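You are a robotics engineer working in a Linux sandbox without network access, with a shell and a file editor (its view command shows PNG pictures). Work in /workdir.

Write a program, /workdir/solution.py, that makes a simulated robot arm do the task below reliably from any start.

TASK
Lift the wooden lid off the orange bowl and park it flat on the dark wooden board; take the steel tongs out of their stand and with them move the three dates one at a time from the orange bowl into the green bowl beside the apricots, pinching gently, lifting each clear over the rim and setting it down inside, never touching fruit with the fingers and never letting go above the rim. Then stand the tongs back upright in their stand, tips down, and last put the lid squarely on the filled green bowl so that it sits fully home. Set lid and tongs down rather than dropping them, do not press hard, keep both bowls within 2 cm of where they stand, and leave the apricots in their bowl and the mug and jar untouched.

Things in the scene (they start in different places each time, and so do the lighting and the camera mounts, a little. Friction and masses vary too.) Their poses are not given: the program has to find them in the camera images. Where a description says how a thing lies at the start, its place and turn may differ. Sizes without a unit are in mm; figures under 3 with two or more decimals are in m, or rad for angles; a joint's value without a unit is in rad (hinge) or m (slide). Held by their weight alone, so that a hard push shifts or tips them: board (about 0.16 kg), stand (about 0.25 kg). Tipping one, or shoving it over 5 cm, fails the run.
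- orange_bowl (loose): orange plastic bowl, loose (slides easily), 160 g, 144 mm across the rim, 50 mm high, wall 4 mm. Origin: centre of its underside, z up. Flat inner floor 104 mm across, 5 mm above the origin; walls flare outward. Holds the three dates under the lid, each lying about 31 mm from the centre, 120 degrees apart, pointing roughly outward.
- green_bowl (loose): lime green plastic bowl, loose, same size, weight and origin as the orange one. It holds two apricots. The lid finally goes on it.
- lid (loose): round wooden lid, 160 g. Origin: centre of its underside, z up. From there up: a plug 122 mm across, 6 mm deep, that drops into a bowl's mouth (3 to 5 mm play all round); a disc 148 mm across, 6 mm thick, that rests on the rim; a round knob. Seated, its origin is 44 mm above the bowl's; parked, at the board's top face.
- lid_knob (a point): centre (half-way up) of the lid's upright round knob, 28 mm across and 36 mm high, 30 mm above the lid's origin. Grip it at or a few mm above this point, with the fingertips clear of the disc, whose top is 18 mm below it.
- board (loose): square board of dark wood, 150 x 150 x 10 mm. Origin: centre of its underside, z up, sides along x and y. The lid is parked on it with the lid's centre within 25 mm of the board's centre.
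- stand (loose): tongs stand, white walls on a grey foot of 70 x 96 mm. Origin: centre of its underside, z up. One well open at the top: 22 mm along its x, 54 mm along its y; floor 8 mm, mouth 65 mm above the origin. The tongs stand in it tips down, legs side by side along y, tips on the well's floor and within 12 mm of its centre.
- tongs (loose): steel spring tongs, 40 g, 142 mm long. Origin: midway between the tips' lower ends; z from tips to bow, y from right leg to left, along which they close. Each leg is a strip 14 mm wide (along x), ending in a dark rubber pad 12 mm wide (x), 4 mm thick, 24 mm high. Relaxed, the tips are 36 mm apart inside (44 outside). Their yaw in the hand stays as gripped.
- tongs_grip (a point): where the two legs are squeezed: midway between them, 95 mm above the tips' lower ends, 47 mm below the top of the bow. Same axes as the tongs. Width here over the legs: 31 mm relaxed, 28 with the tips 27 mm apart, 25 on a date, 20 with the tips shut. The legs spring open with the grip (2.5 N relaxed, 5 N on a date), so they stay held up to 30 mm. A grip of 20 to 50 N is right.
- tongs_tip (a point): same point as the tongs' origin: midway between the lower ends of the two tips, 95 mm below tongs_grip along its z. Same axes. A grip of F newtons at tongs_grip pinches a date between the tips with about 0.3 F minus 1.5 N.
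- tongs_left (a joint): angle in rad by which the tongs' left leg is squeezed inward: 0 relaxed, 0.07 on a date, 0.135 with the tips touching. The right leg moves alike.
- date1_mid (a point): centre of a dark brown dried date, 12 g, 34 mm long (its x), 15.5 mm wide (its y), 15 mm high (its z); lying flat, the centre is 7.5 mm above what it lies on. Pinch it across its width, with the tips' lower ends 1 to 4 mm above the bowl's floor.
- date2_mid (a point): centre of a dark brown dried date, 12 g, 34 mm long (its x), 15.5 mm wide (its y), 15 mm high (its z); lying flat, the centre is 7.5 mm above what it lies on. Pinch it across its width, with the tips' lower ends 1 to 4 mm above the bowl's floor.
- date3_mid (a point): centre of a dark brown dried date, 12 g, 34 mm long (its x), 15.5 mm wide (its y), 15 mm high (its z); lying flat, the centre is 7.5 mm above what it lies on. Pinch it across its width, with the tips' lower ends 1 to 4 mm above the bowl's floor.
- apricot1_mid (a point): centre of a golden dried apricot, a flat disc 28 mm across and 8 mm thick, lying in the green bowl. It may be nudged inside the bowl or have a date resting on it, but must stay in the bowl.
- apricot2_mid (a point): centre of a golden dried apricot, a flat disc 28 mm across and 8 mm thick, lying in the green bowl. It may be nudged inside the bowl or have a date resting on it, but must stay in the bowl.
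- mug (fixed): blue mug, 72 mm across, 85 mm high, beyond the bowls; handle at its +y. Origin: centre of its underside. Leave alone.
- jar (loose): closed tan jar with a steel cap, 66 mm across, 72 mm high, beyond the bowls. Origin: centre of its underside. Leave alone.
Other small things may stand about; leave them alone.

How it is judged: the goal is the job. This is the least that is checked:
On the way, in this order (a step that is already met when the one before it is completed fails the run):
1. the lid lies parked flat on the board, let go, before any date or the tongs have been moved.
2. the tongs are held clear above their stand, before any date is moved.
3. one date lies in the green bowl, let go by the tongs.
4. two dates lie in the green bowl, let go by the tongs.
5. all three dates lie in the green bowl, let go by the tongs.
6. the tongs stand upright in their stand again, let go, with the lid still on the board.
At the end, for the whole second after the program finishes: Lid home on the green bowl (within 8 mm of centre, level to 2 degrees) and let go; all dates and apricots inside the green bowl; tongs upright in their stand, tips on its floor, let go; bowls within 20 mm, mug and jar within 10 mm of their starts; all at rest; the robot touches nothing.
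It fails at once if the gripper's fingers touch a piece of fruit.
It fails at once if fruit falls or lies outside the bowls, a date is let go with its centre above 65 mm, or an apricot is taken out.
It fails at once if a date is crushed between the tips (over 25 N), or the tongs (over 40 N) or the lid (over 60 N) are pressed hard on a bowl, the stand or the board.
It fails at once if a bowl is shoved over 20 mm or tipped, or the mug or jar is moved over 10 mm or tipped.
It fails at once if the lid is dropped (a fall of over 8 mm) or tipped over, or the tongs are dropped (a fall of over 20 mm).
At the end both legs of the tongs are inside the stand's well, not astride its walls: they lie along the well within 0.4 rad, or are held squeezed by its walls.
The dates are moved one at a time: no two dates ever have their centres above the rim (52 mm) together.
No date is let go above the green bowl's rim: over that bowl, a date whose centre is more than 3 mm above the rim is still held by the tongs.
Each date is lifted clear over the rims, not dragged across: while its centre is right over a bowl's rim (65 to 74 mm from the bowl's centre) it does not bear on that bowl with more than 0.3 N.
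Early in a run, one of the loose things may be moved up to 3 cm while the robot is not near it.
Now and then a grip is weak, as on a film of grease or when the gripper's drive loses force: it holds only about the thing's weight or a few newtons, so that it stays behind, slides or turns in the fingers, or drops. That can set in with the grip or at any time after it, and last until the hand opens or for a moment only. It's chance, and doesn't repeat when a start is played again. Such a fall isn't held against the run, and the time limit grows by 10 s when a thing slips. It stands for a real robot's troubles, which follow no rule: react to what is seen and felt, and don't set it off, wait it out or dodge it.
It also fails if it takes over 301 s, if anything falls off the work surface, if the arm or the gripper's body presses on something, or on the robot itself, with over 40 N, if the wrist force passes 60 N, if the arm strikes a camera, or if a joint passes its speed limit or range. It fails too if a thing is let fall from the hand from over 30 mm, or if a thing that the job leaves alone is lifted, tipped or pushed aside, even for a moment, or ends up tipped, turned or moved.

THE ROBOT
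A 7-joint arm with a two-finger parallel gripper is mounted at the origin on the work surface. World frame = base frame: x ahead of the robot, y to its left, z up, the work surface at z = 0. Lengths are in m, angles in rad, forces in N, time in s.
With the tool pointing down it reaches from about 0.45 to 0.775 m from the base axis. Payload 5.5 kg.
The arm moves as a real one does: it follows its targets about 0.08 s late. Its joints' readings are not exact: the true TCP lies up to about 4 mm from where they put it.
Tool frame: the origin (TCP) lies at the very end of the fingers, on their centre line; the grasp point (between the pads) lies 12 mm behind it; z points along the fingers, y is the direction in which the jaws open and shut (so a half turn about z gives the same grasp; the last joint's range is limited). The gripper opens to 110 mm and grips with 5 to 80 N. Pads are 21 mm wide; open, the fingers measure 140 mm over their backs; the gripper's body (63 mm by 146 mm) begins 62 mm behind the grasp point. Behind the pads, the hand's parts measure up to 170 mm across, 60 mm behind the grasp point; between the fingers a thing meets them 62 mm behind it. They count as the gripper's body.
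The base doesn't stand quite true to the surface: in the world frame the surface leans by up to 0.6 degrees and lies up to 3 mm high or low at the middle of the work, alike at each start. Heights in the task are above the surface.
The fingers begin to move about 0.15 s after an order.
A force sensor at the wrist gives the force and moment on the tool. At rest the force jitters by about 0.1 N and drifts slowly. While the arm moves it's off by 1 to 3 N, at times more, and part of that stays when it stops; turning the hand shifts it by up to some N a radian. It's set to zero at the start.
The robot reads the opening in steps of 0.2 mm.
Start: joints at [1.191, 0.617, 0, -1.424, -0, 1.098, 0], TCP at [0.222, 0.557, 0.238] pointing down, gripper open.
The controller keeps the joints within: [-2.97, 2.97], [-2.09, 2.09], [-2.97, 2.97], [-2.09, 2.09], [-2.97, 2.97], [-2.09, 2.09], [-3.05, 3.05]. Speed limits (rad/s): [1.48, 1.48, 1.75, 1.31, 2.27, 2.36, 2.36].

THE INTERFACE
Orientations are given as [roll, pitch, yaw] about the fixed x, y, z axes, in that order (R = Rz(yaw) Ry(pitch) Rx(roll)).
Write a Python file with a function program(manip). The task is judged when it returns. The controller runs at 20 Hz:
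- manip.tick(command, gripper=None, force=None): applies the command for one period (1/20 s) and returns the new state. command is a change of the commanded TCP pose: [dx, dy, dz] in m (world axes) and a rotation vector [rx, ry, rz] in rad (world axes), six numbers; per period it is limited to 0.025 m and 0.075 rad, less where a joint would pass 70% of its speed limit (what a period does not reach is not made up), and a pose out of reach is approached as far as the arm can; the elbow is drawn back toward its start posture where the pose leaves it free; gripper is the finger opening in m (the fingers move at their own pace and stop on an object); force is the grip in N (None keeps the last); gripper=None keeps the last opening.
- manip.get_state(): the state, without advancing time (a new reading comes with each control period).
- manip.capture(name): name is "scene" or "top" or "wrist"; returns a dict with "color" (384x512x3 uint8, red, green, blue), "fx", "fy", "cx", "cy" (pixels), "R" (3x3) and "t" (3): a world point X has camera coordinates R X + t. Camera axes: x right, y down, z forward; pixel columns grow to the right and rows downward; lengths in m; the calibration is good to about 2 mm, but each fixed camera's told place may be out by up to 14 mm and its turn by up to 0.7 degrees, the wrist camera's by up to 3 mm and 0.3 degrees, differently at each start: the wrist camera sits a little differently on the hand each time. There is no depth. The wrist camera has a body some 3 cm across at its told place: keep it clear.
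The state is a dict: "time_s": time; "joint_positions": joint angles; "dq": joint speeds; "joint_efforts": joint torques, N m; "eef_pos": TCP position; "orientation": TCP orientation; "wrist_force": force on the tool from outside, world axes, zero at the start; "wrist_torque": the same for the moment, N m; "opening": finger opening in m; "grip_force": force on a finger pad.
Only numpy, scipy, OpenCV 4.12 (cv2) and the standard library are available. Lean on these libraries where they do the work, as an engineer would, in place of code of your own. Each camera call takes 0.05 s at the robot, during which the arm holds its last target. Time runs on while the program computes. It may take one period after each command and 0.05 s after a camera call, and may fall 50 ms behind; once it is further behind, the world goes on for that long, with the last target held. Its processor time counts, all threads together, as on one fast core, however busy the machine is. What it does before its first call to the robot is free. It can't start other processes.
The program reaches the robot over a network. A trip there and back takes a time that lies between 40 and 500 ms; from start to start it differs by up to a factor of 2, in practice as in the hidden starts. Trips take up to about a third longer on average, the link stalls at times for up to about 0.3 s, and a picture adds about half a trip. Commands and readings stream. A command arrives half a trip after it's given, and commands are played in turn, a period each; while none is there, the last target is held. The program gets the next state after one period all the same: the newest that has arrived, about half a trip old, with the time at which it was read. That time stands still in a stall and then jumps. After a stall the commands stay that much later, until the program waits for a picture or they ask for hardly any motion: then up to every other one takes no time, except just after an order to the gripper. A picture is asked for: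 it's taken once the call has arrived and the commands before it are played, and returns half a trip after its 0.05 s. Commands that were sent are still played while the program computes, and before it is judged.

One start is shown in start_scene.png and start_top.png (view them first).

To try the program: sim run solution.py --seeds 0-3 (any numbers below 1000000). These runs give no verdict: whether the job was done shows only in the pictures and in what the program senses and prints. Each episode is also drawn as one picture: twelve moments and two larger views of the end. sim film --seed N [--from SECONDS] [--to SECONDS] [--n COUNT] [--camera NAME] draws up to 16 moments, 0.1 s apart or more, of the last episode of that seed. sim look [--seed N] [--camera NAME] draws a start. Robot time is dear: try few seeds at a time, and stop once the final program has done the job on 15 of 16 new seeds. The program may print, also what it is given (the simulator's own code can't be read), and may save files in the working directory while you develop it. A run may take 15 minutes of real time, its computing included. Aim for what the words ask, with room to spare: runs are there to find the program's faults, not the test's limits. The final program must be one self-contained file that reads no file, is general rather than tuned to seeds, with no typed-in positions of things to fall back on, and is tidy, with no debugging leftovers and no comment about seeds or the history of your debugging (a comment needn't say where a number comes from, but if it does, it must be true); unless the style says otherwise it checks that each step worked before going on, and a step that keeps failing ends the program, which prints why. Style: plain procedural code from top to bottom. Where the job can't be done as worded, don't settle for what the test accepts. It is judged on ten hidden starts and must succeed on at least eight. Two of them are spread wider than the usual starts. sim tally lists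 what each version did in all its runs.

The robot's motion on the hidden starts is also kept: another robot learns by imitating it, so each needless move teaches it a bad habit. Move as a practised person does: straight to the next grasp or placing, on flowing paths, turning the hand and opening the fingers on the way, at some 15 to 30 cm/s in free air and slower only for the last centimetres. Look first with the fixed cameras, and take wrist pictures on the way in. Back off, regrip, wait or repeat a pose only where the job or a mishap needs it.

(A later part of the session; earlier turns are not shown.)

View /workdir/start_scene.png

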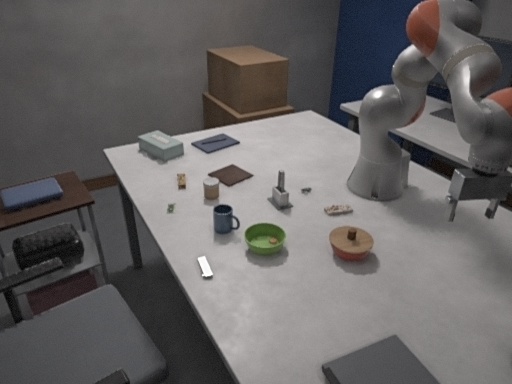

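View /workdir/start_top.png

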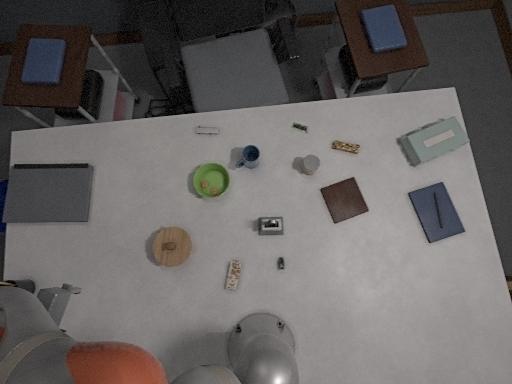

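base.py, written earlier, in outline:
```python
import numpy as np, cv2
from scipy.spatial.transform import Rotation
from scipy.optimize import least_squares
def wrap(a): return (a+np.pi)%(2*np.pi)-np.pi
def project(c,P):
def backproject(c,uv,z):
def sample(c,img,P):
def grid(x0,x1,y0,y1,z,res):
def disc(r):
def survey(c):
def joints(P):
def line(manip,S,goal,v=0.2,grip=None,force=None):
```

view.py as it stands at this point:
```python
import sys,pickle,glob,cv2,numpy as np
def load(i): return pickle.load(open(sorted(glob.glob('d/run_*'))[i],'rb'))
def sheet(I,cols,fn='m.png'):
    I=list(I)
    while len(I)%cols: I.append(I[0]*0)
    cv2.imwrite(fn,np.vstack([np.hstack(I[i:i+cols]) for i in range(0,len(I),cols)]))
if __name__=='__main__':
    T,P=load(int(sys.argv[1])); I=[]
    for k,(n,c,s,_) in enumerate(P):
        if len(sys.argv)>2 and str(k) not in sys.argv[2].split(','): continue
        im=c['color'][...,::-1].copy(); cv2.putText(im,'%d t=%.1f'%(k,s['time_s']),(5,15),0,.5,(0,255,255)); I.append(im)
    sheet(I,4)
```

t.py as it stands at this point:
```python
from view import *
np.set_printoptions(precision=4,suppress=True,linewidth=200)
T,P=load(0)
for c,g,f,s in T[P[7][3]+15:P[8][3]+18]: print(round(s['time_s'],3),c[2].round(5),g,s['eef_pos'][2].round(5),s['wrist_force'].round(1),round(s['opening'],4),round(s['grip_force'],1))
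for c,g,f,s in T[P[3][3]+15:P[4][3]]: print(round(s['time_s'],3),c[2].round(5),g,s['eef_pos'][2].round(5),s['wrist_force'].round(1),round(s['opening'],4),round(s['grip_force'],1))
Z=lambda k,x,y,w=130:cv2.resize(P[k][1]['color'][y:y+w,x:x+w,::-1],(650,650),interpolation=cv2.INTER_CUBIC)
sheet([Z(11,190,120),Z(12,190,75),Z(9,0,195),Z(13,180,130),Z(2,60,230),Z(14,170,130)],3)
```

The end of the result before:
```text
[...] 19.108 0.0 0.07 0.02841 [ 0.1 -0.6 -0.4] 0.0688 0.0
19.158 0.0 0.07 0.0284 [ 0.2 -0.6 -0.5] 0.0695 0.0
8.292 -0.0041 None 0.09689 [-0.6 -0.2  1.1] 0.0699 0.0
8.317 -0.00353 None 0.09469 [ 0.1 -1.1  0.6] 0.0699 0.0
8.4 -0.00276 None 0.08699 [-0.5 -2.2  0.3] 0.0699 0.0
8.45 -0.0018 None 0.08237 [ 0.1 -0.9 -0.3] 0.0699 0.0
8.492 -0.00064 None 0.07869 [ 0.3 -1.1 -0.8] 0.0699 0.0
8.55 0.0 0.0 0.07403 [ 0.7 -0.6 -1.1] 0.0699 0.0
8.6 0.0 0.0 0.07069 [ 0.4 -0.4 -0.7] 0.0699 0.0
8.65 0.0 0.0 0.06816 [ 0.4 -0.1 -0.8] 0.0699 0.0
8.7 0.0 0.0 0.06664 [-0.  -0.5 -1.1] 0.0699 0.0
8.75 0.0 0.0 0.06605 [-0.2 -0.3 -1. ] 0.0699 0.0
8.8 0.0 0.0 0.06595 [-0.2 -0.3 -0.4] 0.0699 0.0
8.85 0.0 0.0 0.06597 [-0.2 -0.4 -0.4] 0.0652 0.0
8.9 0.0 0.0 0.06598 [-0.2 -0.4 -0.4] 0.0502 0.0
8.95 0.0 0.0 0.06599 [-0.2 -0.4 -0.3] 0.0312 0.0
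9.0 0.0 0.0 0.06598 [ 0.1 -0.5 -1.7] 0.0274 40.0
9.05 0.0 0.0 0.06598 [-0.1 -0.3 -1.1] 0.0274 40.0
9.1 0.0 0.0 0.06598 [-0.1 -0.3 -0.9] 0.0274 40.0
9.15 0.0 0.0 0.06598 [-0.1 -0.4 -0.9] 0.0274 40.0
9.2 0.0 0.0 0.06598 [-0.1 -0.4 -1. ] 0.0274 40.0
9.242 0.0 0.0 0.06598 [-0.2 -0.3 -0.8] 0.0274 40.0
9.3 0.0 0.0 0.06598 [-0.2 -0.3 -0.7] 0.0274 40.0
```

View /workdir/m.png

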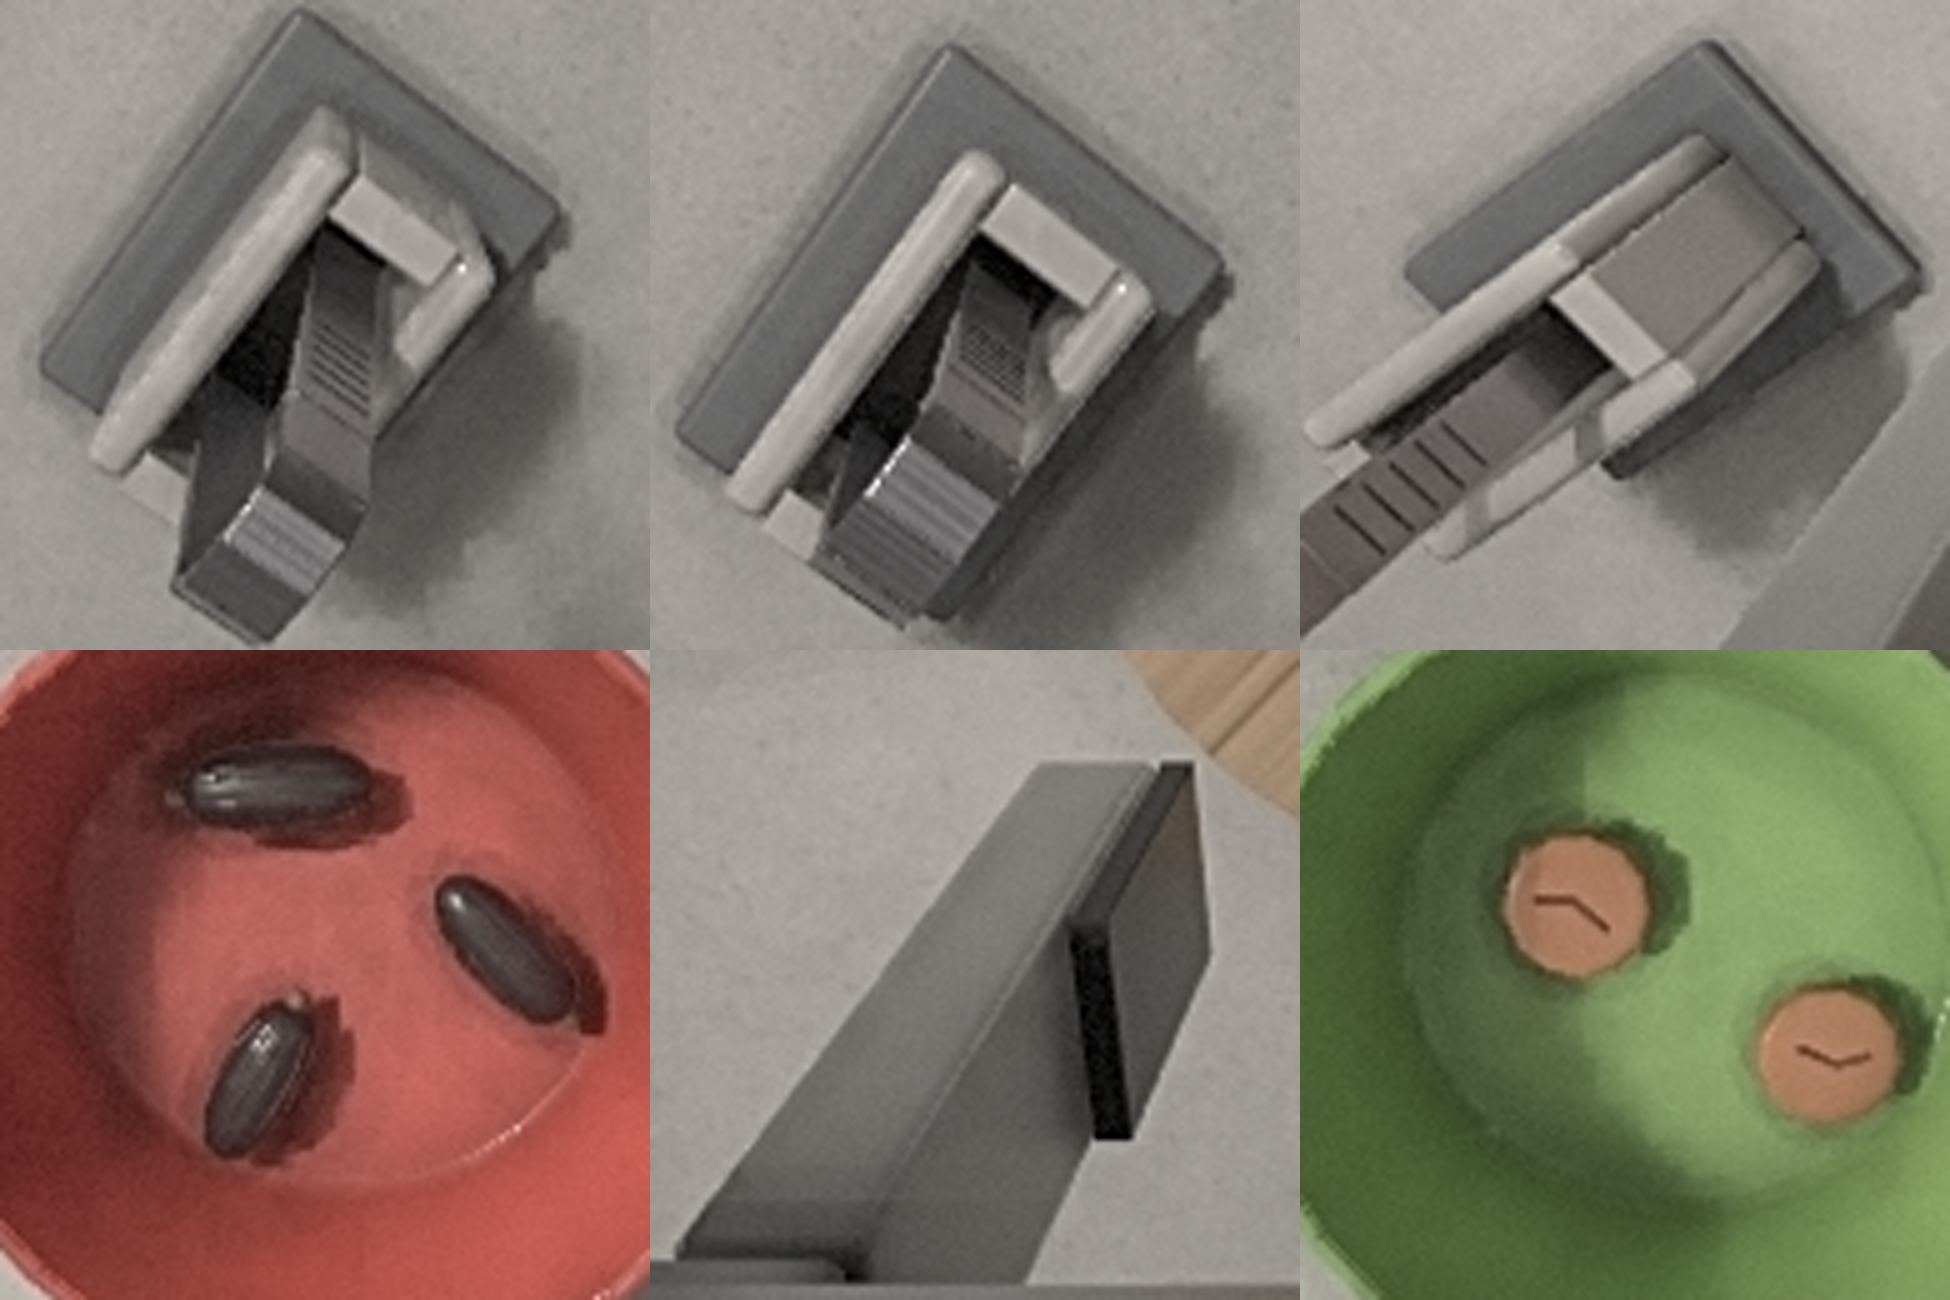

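```bash
cd /workdir; cat > vis.py <<'E'
from base import *
def eye(shot): return -shot['R'].T@shot['t']
def pick(img,uv):
    uv=uv.astype('f4'); return cv2.remap(img,uv[...,0],uv[...,1],cv2.INTER_LINEAR,borderMode=cv2.BORDER_REPLICATE)
def balanced(shot):
    img=shot['color'].astype('f4'); f=img[::4,::4].reshape(-1,3)+1
    g=f[(f.max(1)<1.22*f.min(1))&(f.min(1)>60)]
    w=np.median(g/g.mean(1,keepdims=True),0)
    return img/w.astype('f4')
def fit_edges(shot,img,model,x0,reaches,floor,prior=None,hidden=None):
    """model(x) -> points, tangents; value falls toward the side given by 'out'"""
    x=np.array(x0,float); x0=x.copy()
    for reach in reaches:
        P,T,O,seen=model(x)
        uv=project(shot,P); t=project(shot,P+1e-3*T)-uv
        n=t[:,::-1]*[1,-1]/np.linalg.norm(t,axis=1,keepdims=True)
        n*=np.sign(((project(shot,P+1e-3*O)-uv)*n).sum(1))[:,None]
        s=np.arange(-reach-1,reach+1.01,.5)
        pr=pick(img,uv[:,None]+s[None,:,None]*n[:,None])
        d=pr[:,:-4]-pr[:,4:]; s=s[2:-2]
        k=np.clip((d*(1-.3*(s/reach)**2)).argmax(1),1,len(s)-2); i=np.arange(len(k))
        a,b,c=d[i,k-1],d[i,k],d[i,k+1]
        off=s[k]+.5*np.clip(.5*(a-c)/np.minimum(a-2*b+c,-1e-6),-1,1)
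        seen=seen&(uv>3).all(1)&(uv<[508,380]).all(1)
        if hidden is not None: seen&=pick(hidden,uv)==0
        use=seen&(b>floor)
        if use.sum()<8: return x,0.
        goal=uv+off[:,None]*n
        def res(x):
            r=((project(shot,model(x)[0])-goal)*n).sum(1)[use]
            return r if prior is None else np.r_[r,(x-x0)/prior]
        f=least_squares(res,x,loss='cauchy',f_scale=max(.5,reach/5),x_scale='jac',max_nfev=6); x=f.x
    return x,(np.abs(f.fun[:use.sum()])<1).sum()/max(seen.sum(),1)
def segs(L,step):
    P,T,O=[],[],[]
    for a,b,o in L:
        a,b=np.array(a,float),np.array(b,float); l=np.linalg.norm(b-a); n=max(2,int(l/step))
        P.append(a+(b-a)*((np.arange(n)+.5)/n)[:,None]); T.append(np.tile((b-a)/l,(n,1))); O.append(np.tile(o,(n,1)))
    return np.vstack(P)*1e-3,np.vstack(T),np.vstack(O).astype(float)
def Rz(a): c,s=np.cos(a),np.sin(a); return np.array([[c,-s,0],[s,c,0],[0,0,1]])
def tool(s): return Rotation.from_euler('xyz',s['orientation']).as_matrix()
def pad_edges(op,w=10.5,h=24,th=3):
    L=[]
    for g in (-1,1):
        y=g*op*500
        L+=[((-w+1,y,0),(w-1,y,0),(0,-g,0)),((w,y,-2),(w,y,-h+2),(1,0,0)),((-w,y+g*.5,0),(-w,y+g*12,0),(-1,0,0))]
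    return segs(L,1.)
def calib(shot,s):
    R=tool(s); P,T,O=pad_edges(s['opening'])
    g=-np.log(shot['color'].astype('f4').mean(-1)+20)
    m=lambda x:((P+x)@R.T+s['eef_pos'],T@R.T,O@R.T,np.ones(len(P),bool))
    return fit_edges(shot,g,m,np.zeros(3),(10,4,2),.08),m
def ring(shot,r,drop):
    a=np.linspace(0,2*np.pi,120,endpoint=False); O=np.c_[np.cos(a),np.sin(a),0*a]; T=np.c_[-O[:,1],O[:,0],0*a]; e=eye(shot)
    def m(x):
        P=x[:3]+r*O; P[:,2]-=drop*(((e-P)*O).sum(1)>0); return P,T,O,np.ones(len(a),bool)
    return m
def blocked(P,e,lo,hi):
    d=e-P; t0,t1=(lo-P)/d,(hi-P)/d
    return np.maximum(np.minimum(t0,t1).max(1),0)<np.maximum(t0,t1).min(1)
def stand_edges(step,wx=19,wy=35,fz=8):
    L=[]
    for g in (-1,1):
        L+=[((g*35,-46,fz),(g*35,46,fz),(-g,0,0)),((-33,g*48,fz),(33,g*48,fz),(0,-g,0)),
            ((g*11,-26,65),(g*11,26,65),(-g,0,0)),((-10,g*27,65),(10,g*27,65),(0,-g,0))]
    return segs(L,step)
def draw(shot,m,x,z=5,w=130):
    P,_,_,seen=m(x); uv=project(shot,P); c=(uv.mean(0)-w/2).astype(int)
    M=np.array([[z,0,-c[0]*z],[0,z,-c[1]*z]],float)
    im=cv2.warpAffine(shot['color'][...,::-1].copy(),M,(w*z,w*z),flags=cv2.INTER_CUBIC)
    for p,s in zip((uv-c)*z,seen): cv2.circle(im,tuple(np.round(p).astype(int)),1,(0,255,0) if s else (0,0,255),-1)
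    return im
E
cat > t.py <<'E'
from view import *
from vis import *
import time
np.set_printoptions(precision=2,suppress=True,linewidth=200)
D=[pickle.load(open(f,'rb')) for f in sorted(glob.glob('d/p0_*'))]
X=[];I=[]
for d in D:
    t=time.time();(x,q),m=calib(d['wrist'],d['s']); print(x*1e3,q,time.time()-t); X.append(x); I.append(draw(d['wrist'],m,x,3,330)[330:660])
print(np.mean(X,0)*1e3,np.std(X,0)*1e3)
s=D[0]['s'];R=tool(s);c=D[0]['wrist'];print((eye(c)-s['eef_pos'])@R*1e3,c['R']@R)
T,P=load(0)
for k in (0,2,9,10,12,13): print(k,calib(P[k][1],P[k][2])[0][0]*1e3)
for r in (.074,.073):
  for k in (2,3,4):
    c=P[k][1];b=balanced(c);m=ring(c,r,.006);x,q=fit_edges(c,b[...,1]-b[...,2],m,[.578,-.032,.056],(12,4,2),6); print(r,k,x*1e3,q)
for k,ch,x0 in((13,lambda b:b[...,0]-b[...,1],[.578,-.032,.05]),(14,lambda b:b[...,1]-b[...,2],[.525,-.425,.05])):
    c=P[k][1];b=balanced(c);m=ring(c,.072,0);x,q=fit_edges(c,ch(b),m,x0,(20,8,4,2),6); print(k,x*1e3,q)
sheet(I[:6],2)
E
python3 t.py
```

View /workdir/m.png

```text
[1.2  1.41 0.12] 0.99 0.02509331703186035
[ 1.26 -1.78 -1.14] 0.85 0.017817258834838867
[ 2.18 -0.99  1.05] 0.98 0.016140460968017578
[-0.33 -0.64 -0.68] 0.98 0.016782522201538086
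[-0.5  -0.88  2.29] 0.85 0.017321348190307617
[-2.43 -1.48  1.7 ] 0.91 0.016805171966552734
[-0.05 -1.55 -1.57] 0.99 0.015616178512573242
[-0.    0.08 -0.36] 0.97 0.015843868255615234
[0.69 0.47 0.12] 0.98 0.015671730041503906
[-0.32 -2.01 -0.36] 0.91 0.018454790115356445
[1.81 1.3  2.01] 1.0 0.01705622673034668
[0. 0. 0.] 0.21 0.012152433395385742
[-1.16 -0.28 -1.2 ] 0.98 0.014725923538208008
[0. 0. 0.] 0.17 0.01117706298828125
[0. 0. 0.] 0.0 0.011695623397827148
[ 2.49 -1.72  4.29] 0.18 0.013229608535766602
[ 0.3  -0.51  0.39] [1.22 1.03 1.48]
[ -82.25   -8.18 -137.07] [[ 0.   -1.   -0.  ]
 [ 0.95  0.   -0.32]
 [ 0.32  0.    0.95]]
0 [-0.33 -0.65 -0.66]
2 [0. 0. 0.]
9 [-0.28 -0.68  1.24]
10 [-1.14 -1.72 -0.41]
12 [-4.24 -0.77 -0.57]
13 [-0.42 -0.7  -5.94]
0.074 2 [576.77 -31.28  50.7 ] 0.9583333333333334
0.074 3 [576.68 -31.41  50.98] 0.7916666666666666
0.074 4 [576.33 -32.7   51.22] 0.6
0.073 2 [577.84 -31.62  54.08] 0.95
0.073 3 [577.78 -31.61  53.66] 0.775
0.073 4 [577.43 -32.89  53.35] 0.6
13 [576.45 -30.61  44.04] 1.0
14 [ 524.43 -417.35   46.85] 0.9916666666666667
```

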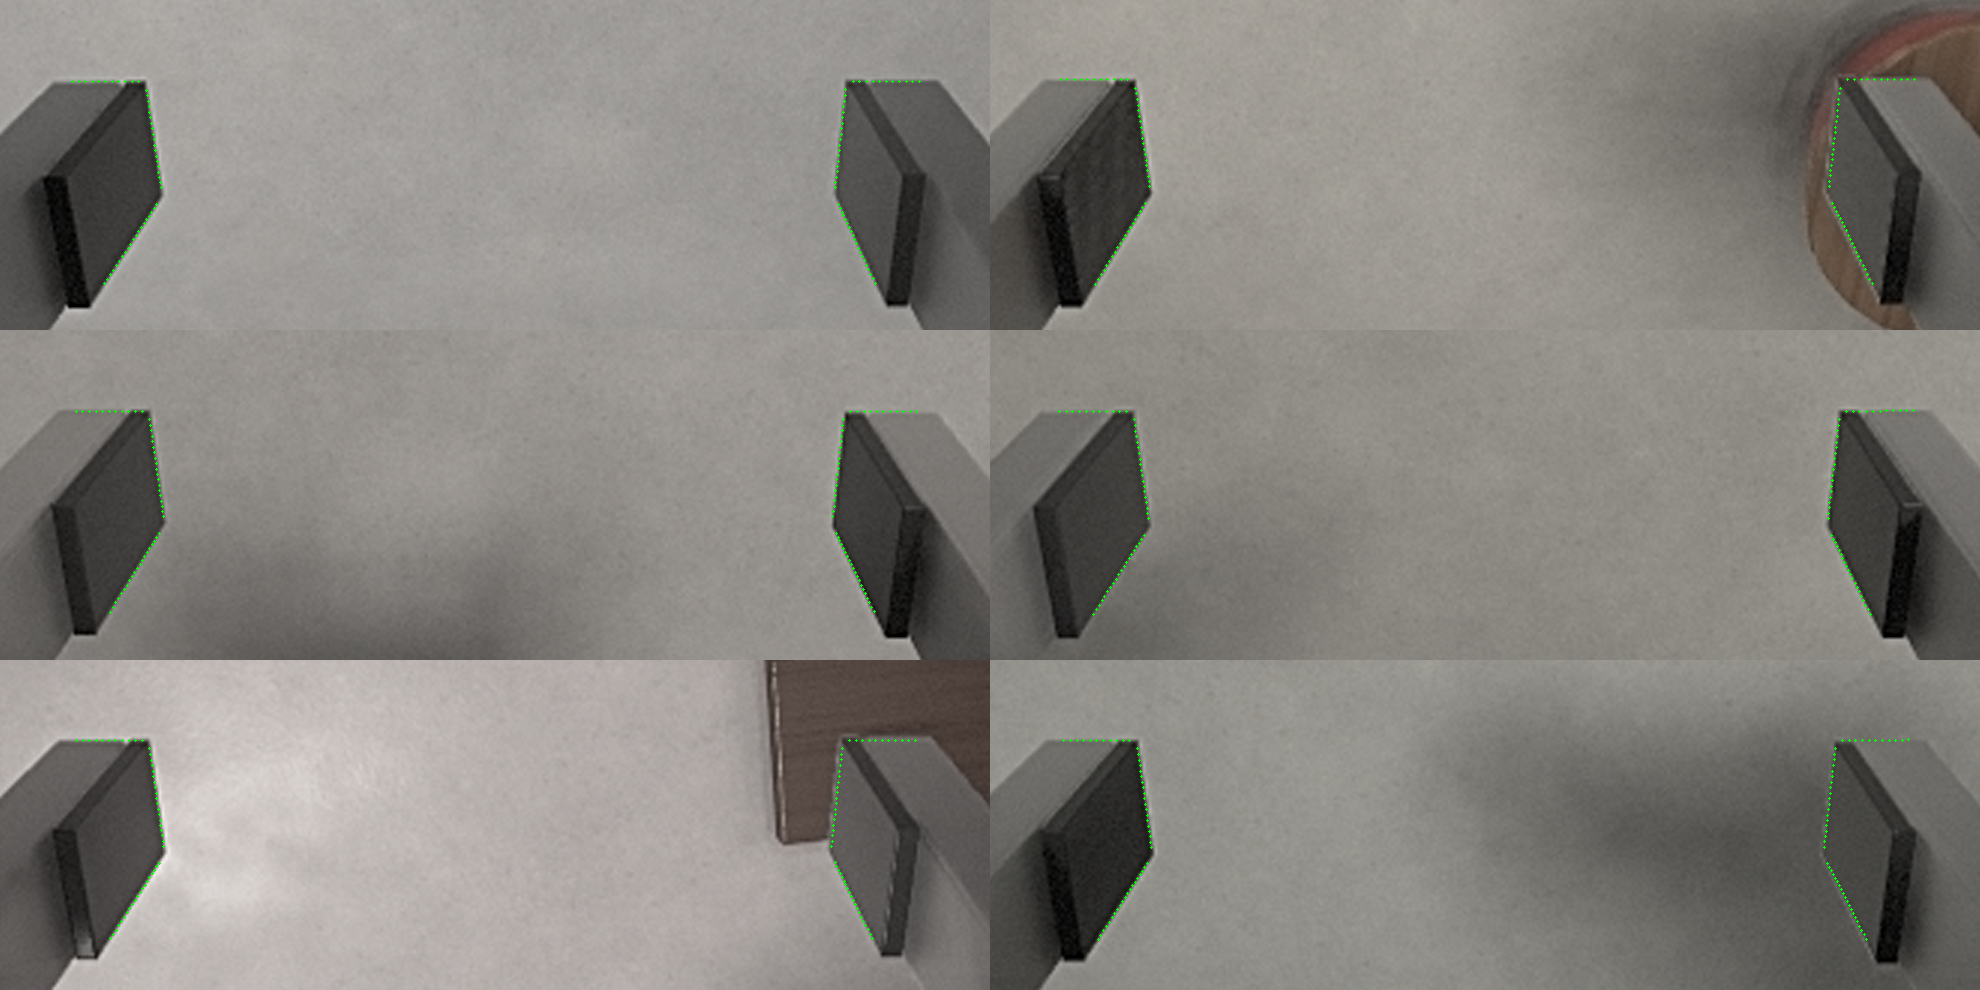

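```bash
cd /workdir; python3 - <<'E'
s=open('vis.py').read()
s=s.replace("f=least_squares(res,x,loss='cauchy',f_scale=max(.5,reach/5),x_scale='jac',max_nfev=6); x=f.x","f=least_squares(lambda d:res(x+d),0*x,loss='soft_l1' if reach>4 else 'cauchy',f_scale=max(.5,reach/5),x_scale=[.02,.02,.02,.5][:len(x)],max_nfev=8); x=x+f.x")
s+='''
def search_stand(shot,near,span,yaws,res):
    g=np.log(shot['color'].astype('f4').mean(-1)+20); half=int(.062/res); m=span+half*res
    F={}
    for z in (.008,.065):
        G=grid(near[0]-m,near[0]+m,near[1]-m,near[1]+m,z,res); im=cv2.GaussianBlur(sample(shot,g,G),(0,0),.8)
        d=np.dstack(np.gradient(im)); F[z]=(d/(np.linalg.norm(d,axis=2,keepdims=True)+.04)).astype('f4')
    P,_,O=stand_edges(2.); best=(-1,)
    for a in yaws:
        ij=np.round((P@Rz(a).T)[:,:2]/res).astype(int)+half; o=-(O@Rz(a).T)[:,:2]; sc=0
        for z in F:
            K=np.zeros((2*half+1,2*half+1,2),'f4'); w=np.isclose(P[:,2],z); np.add.at(K,tuple(ij[w].T),o[w]/len(P))
            sc=sc+cv2.matchTemplate(F[z],K,cv2.TM_CCORR)
        i=np.unravel_index(sc.argmax(),sc.shape)
        if sc[i]>best[0]: best=(sc[i],G[i[0]+half,i[1]+half,:2],a)
    return best
def stand_model(shot):
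    P,T,O=stand_edges(2.); e=eye(shot)
    def m(x):
        R=Rz(x[3]); el=(e-x[:3])@R
        seen=~blocked(P+[0,0,.002],el,np.array([-.021,-.037,0]),np.array([.021,.037,.066]))&~blocked(P,el,np.array([-.009,-.018,.07]),np.array([.009,.018,.152]))
        return P@R.T+x[:3],T@R.T,O@R.T,seen
    return m
'''
open('vis.py','w').write(s)
E
cat > t.py <<'E'
from view import *
from vis import *
import time
np.set_printoptions(precision=2,suppress=True,linewidth=200)
D=[pickle.load(open(f,'rb')) for f in sorted(glob.glob('d/p0_*'))]
X=[];I=[]
for d in D:
    (x,q),m=calib(d['wrist'],d['s']); X.append(x)
    c=d['top'];o=survey(c);t=time.time(); b=search_stand(c,o['stand'],.03,np.arange(-1.57,1.57,.13),.003); print(x*1e3,q,b,time.time()-t)
    I.append(draw(c,stand_model(c),np.r_[b[1],0,b[2]],9,44))
print(np.mean(X,0)*1e3,np.std(X,0)*1e3)
T,P=load(0)
for k in (0,2,9,10,12,13): print(k,calib(P[k][1],P[k][2])[0][0]*1e3)
for k in (10,11,12,9):
    c=P[k][1];t=time.time();b=search_stand(c,[.45,.36],.05,np.arange(-1.57,1.57,.1),.002);m=stand_model(c)
    g=np.log(c['color'].astype('f4').mean(-1)+20)
    x,q=fit_edges(c,g,m,np.r_[b[1],-.005,b[2]],(5,3,2),.08);print(b,x*1e3,q,time.time()-t);I.append(draw(c,m,x,3,132))
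sheet(I,5)
E
python3 t.py
```

View /workdir/m.png

```text
[1.18 1.42 0.12] 1.0 (np.float32(0.56335634), array([ 0.53, -0.39]), np.float64(-0.1399999999999988)) 0.25641441345214844
[ 1.27 -1.77 -1.12] 0.87 (np.float32(0.4988264), array([ 0.53, -0.19]), np.float64(-0.5299999999999991)) 0.2454979419708252
[ 2.18 -0.99  1.04] 0.98 (np.float32(0.6141991), array([0.52, 0.24]), np.float64(-0.1399999999999988)) 0.24558496475219727
[-0.33 -0.64 -0.67] 0.98 (np.float32(0.6820513), array([0.45, 0.35]), np.float64(0.9000000000000024)) 0.2660374641418457
[-0.5  -0.88  2.29] 0.85 (np.float32(0.539587), array([0.63, 0.22]), np.float64(-0.2699999999999989)) 0.2448561191558838
[-2.43 -1.48  1.7 ] 0.91 (np.float32(0.6944862), array([ 0.59, -0.12]), np.float64(0.5100000000000018)) 0.24631786346435547
[-0.04 -1.55 -1.57] 0.99 (np.float32(0.6086362), array([0.53, 0.4 ]), np.float64(0.38000000000000167)) 0.251619815826416
[-0.01  0.08 -0.37] 0.97 (np.float32(0.63184583), array([ 0.45, -0.43]), np.float64(-0.2699999999999989)) 0.24331355094909668
[0.7  0.47 0.11] 0.97 (np.float32(0.6141508), array([0.46, 0.4 ]), np.float64(-0.009999999999998677)) 0.240997314453125
[-0.32 -2.01 -0.34] 0.89 (np.float32(0.6552422), array([ 0.56, -0.04]), np.float64(0.5100000000000018)) 0.2451164722442627
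[1.8  1.3  2.01] 1.0 (np.float32(0.6182604), array([ 0.45, -0.4 ]), np.float64(0.25000000000000155)) 0.24541902542114258
[ 2.3  -1.59  1.35] 0.99 (np.float32(0.6755567), array([ 0.37, -0.4 ]), np.float64(-0.009999999999998677)) 0.25017619132995605
[-1.16 -0.28 -1.2 ] 0.99 (np.float32(0.60668135), array([0.61, 0.03]), np.float64(-0.2699999999999989)) 0.2461857795715332
[ 0.02 -2.13 -0.47] 1.0 (np.float32(0.57363266), array([ 0.5 , -0.34]), np.float64(-0.009999999999998677)) 0.24503111839294434
[ 1.22 -1.24  0.13] 0.99 (np.float32(0.72943354), array([ 0.37, -0.43]), np.float64(0.12000000000000144)) 0.2457273006439209
[-0.63  2.12 -1.34] 0.94 (np.float32(0.6381718), array([ 0.34, -0.27]), np.float64(0.12000000000000144)) 0.24366068840026855
[ 0.33 -0.57  0.1 ] [1.24 1.27 1.2 ]
0 [-0.33 -0.64 -0.66]
2 [-0.37 -0.69 -5.72]
9 [-0.27 -0.68  1.24]
10 [-1.15 -1.72 -0.41]
12 [-4.26 -0.77 -0.58]
13 [-0.42 -0.7  -5.93]
(np.float32(0.49335533), array([0.45, 0.36]), np.float64(0.8300000000000021)) [449.1  361.72  -4.37 925.1 ] 0.9367088607594937 0.6135251522064209
(np.float32(0.502139), array([0.45, 0.36]), np.float64(0.9300000000000022)) [449.28 361.23  -4.17 923.81] 0.9745222929936306 0.6137206554412842
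(np.float32(0.58401847), array([0.45, 0.36]), np.float64(0.9300000000000022)) [448.56 361.05  -4.26 923.96] 0.9364161849710982 0.6222739219665527
(np.float32(0.6246508), array([0.45, 0.36]), np.float64(0.9300000000000022)) [454.77 358.94  -0.66 921.18] 0.8142076502732241 0.6351003646850586
```

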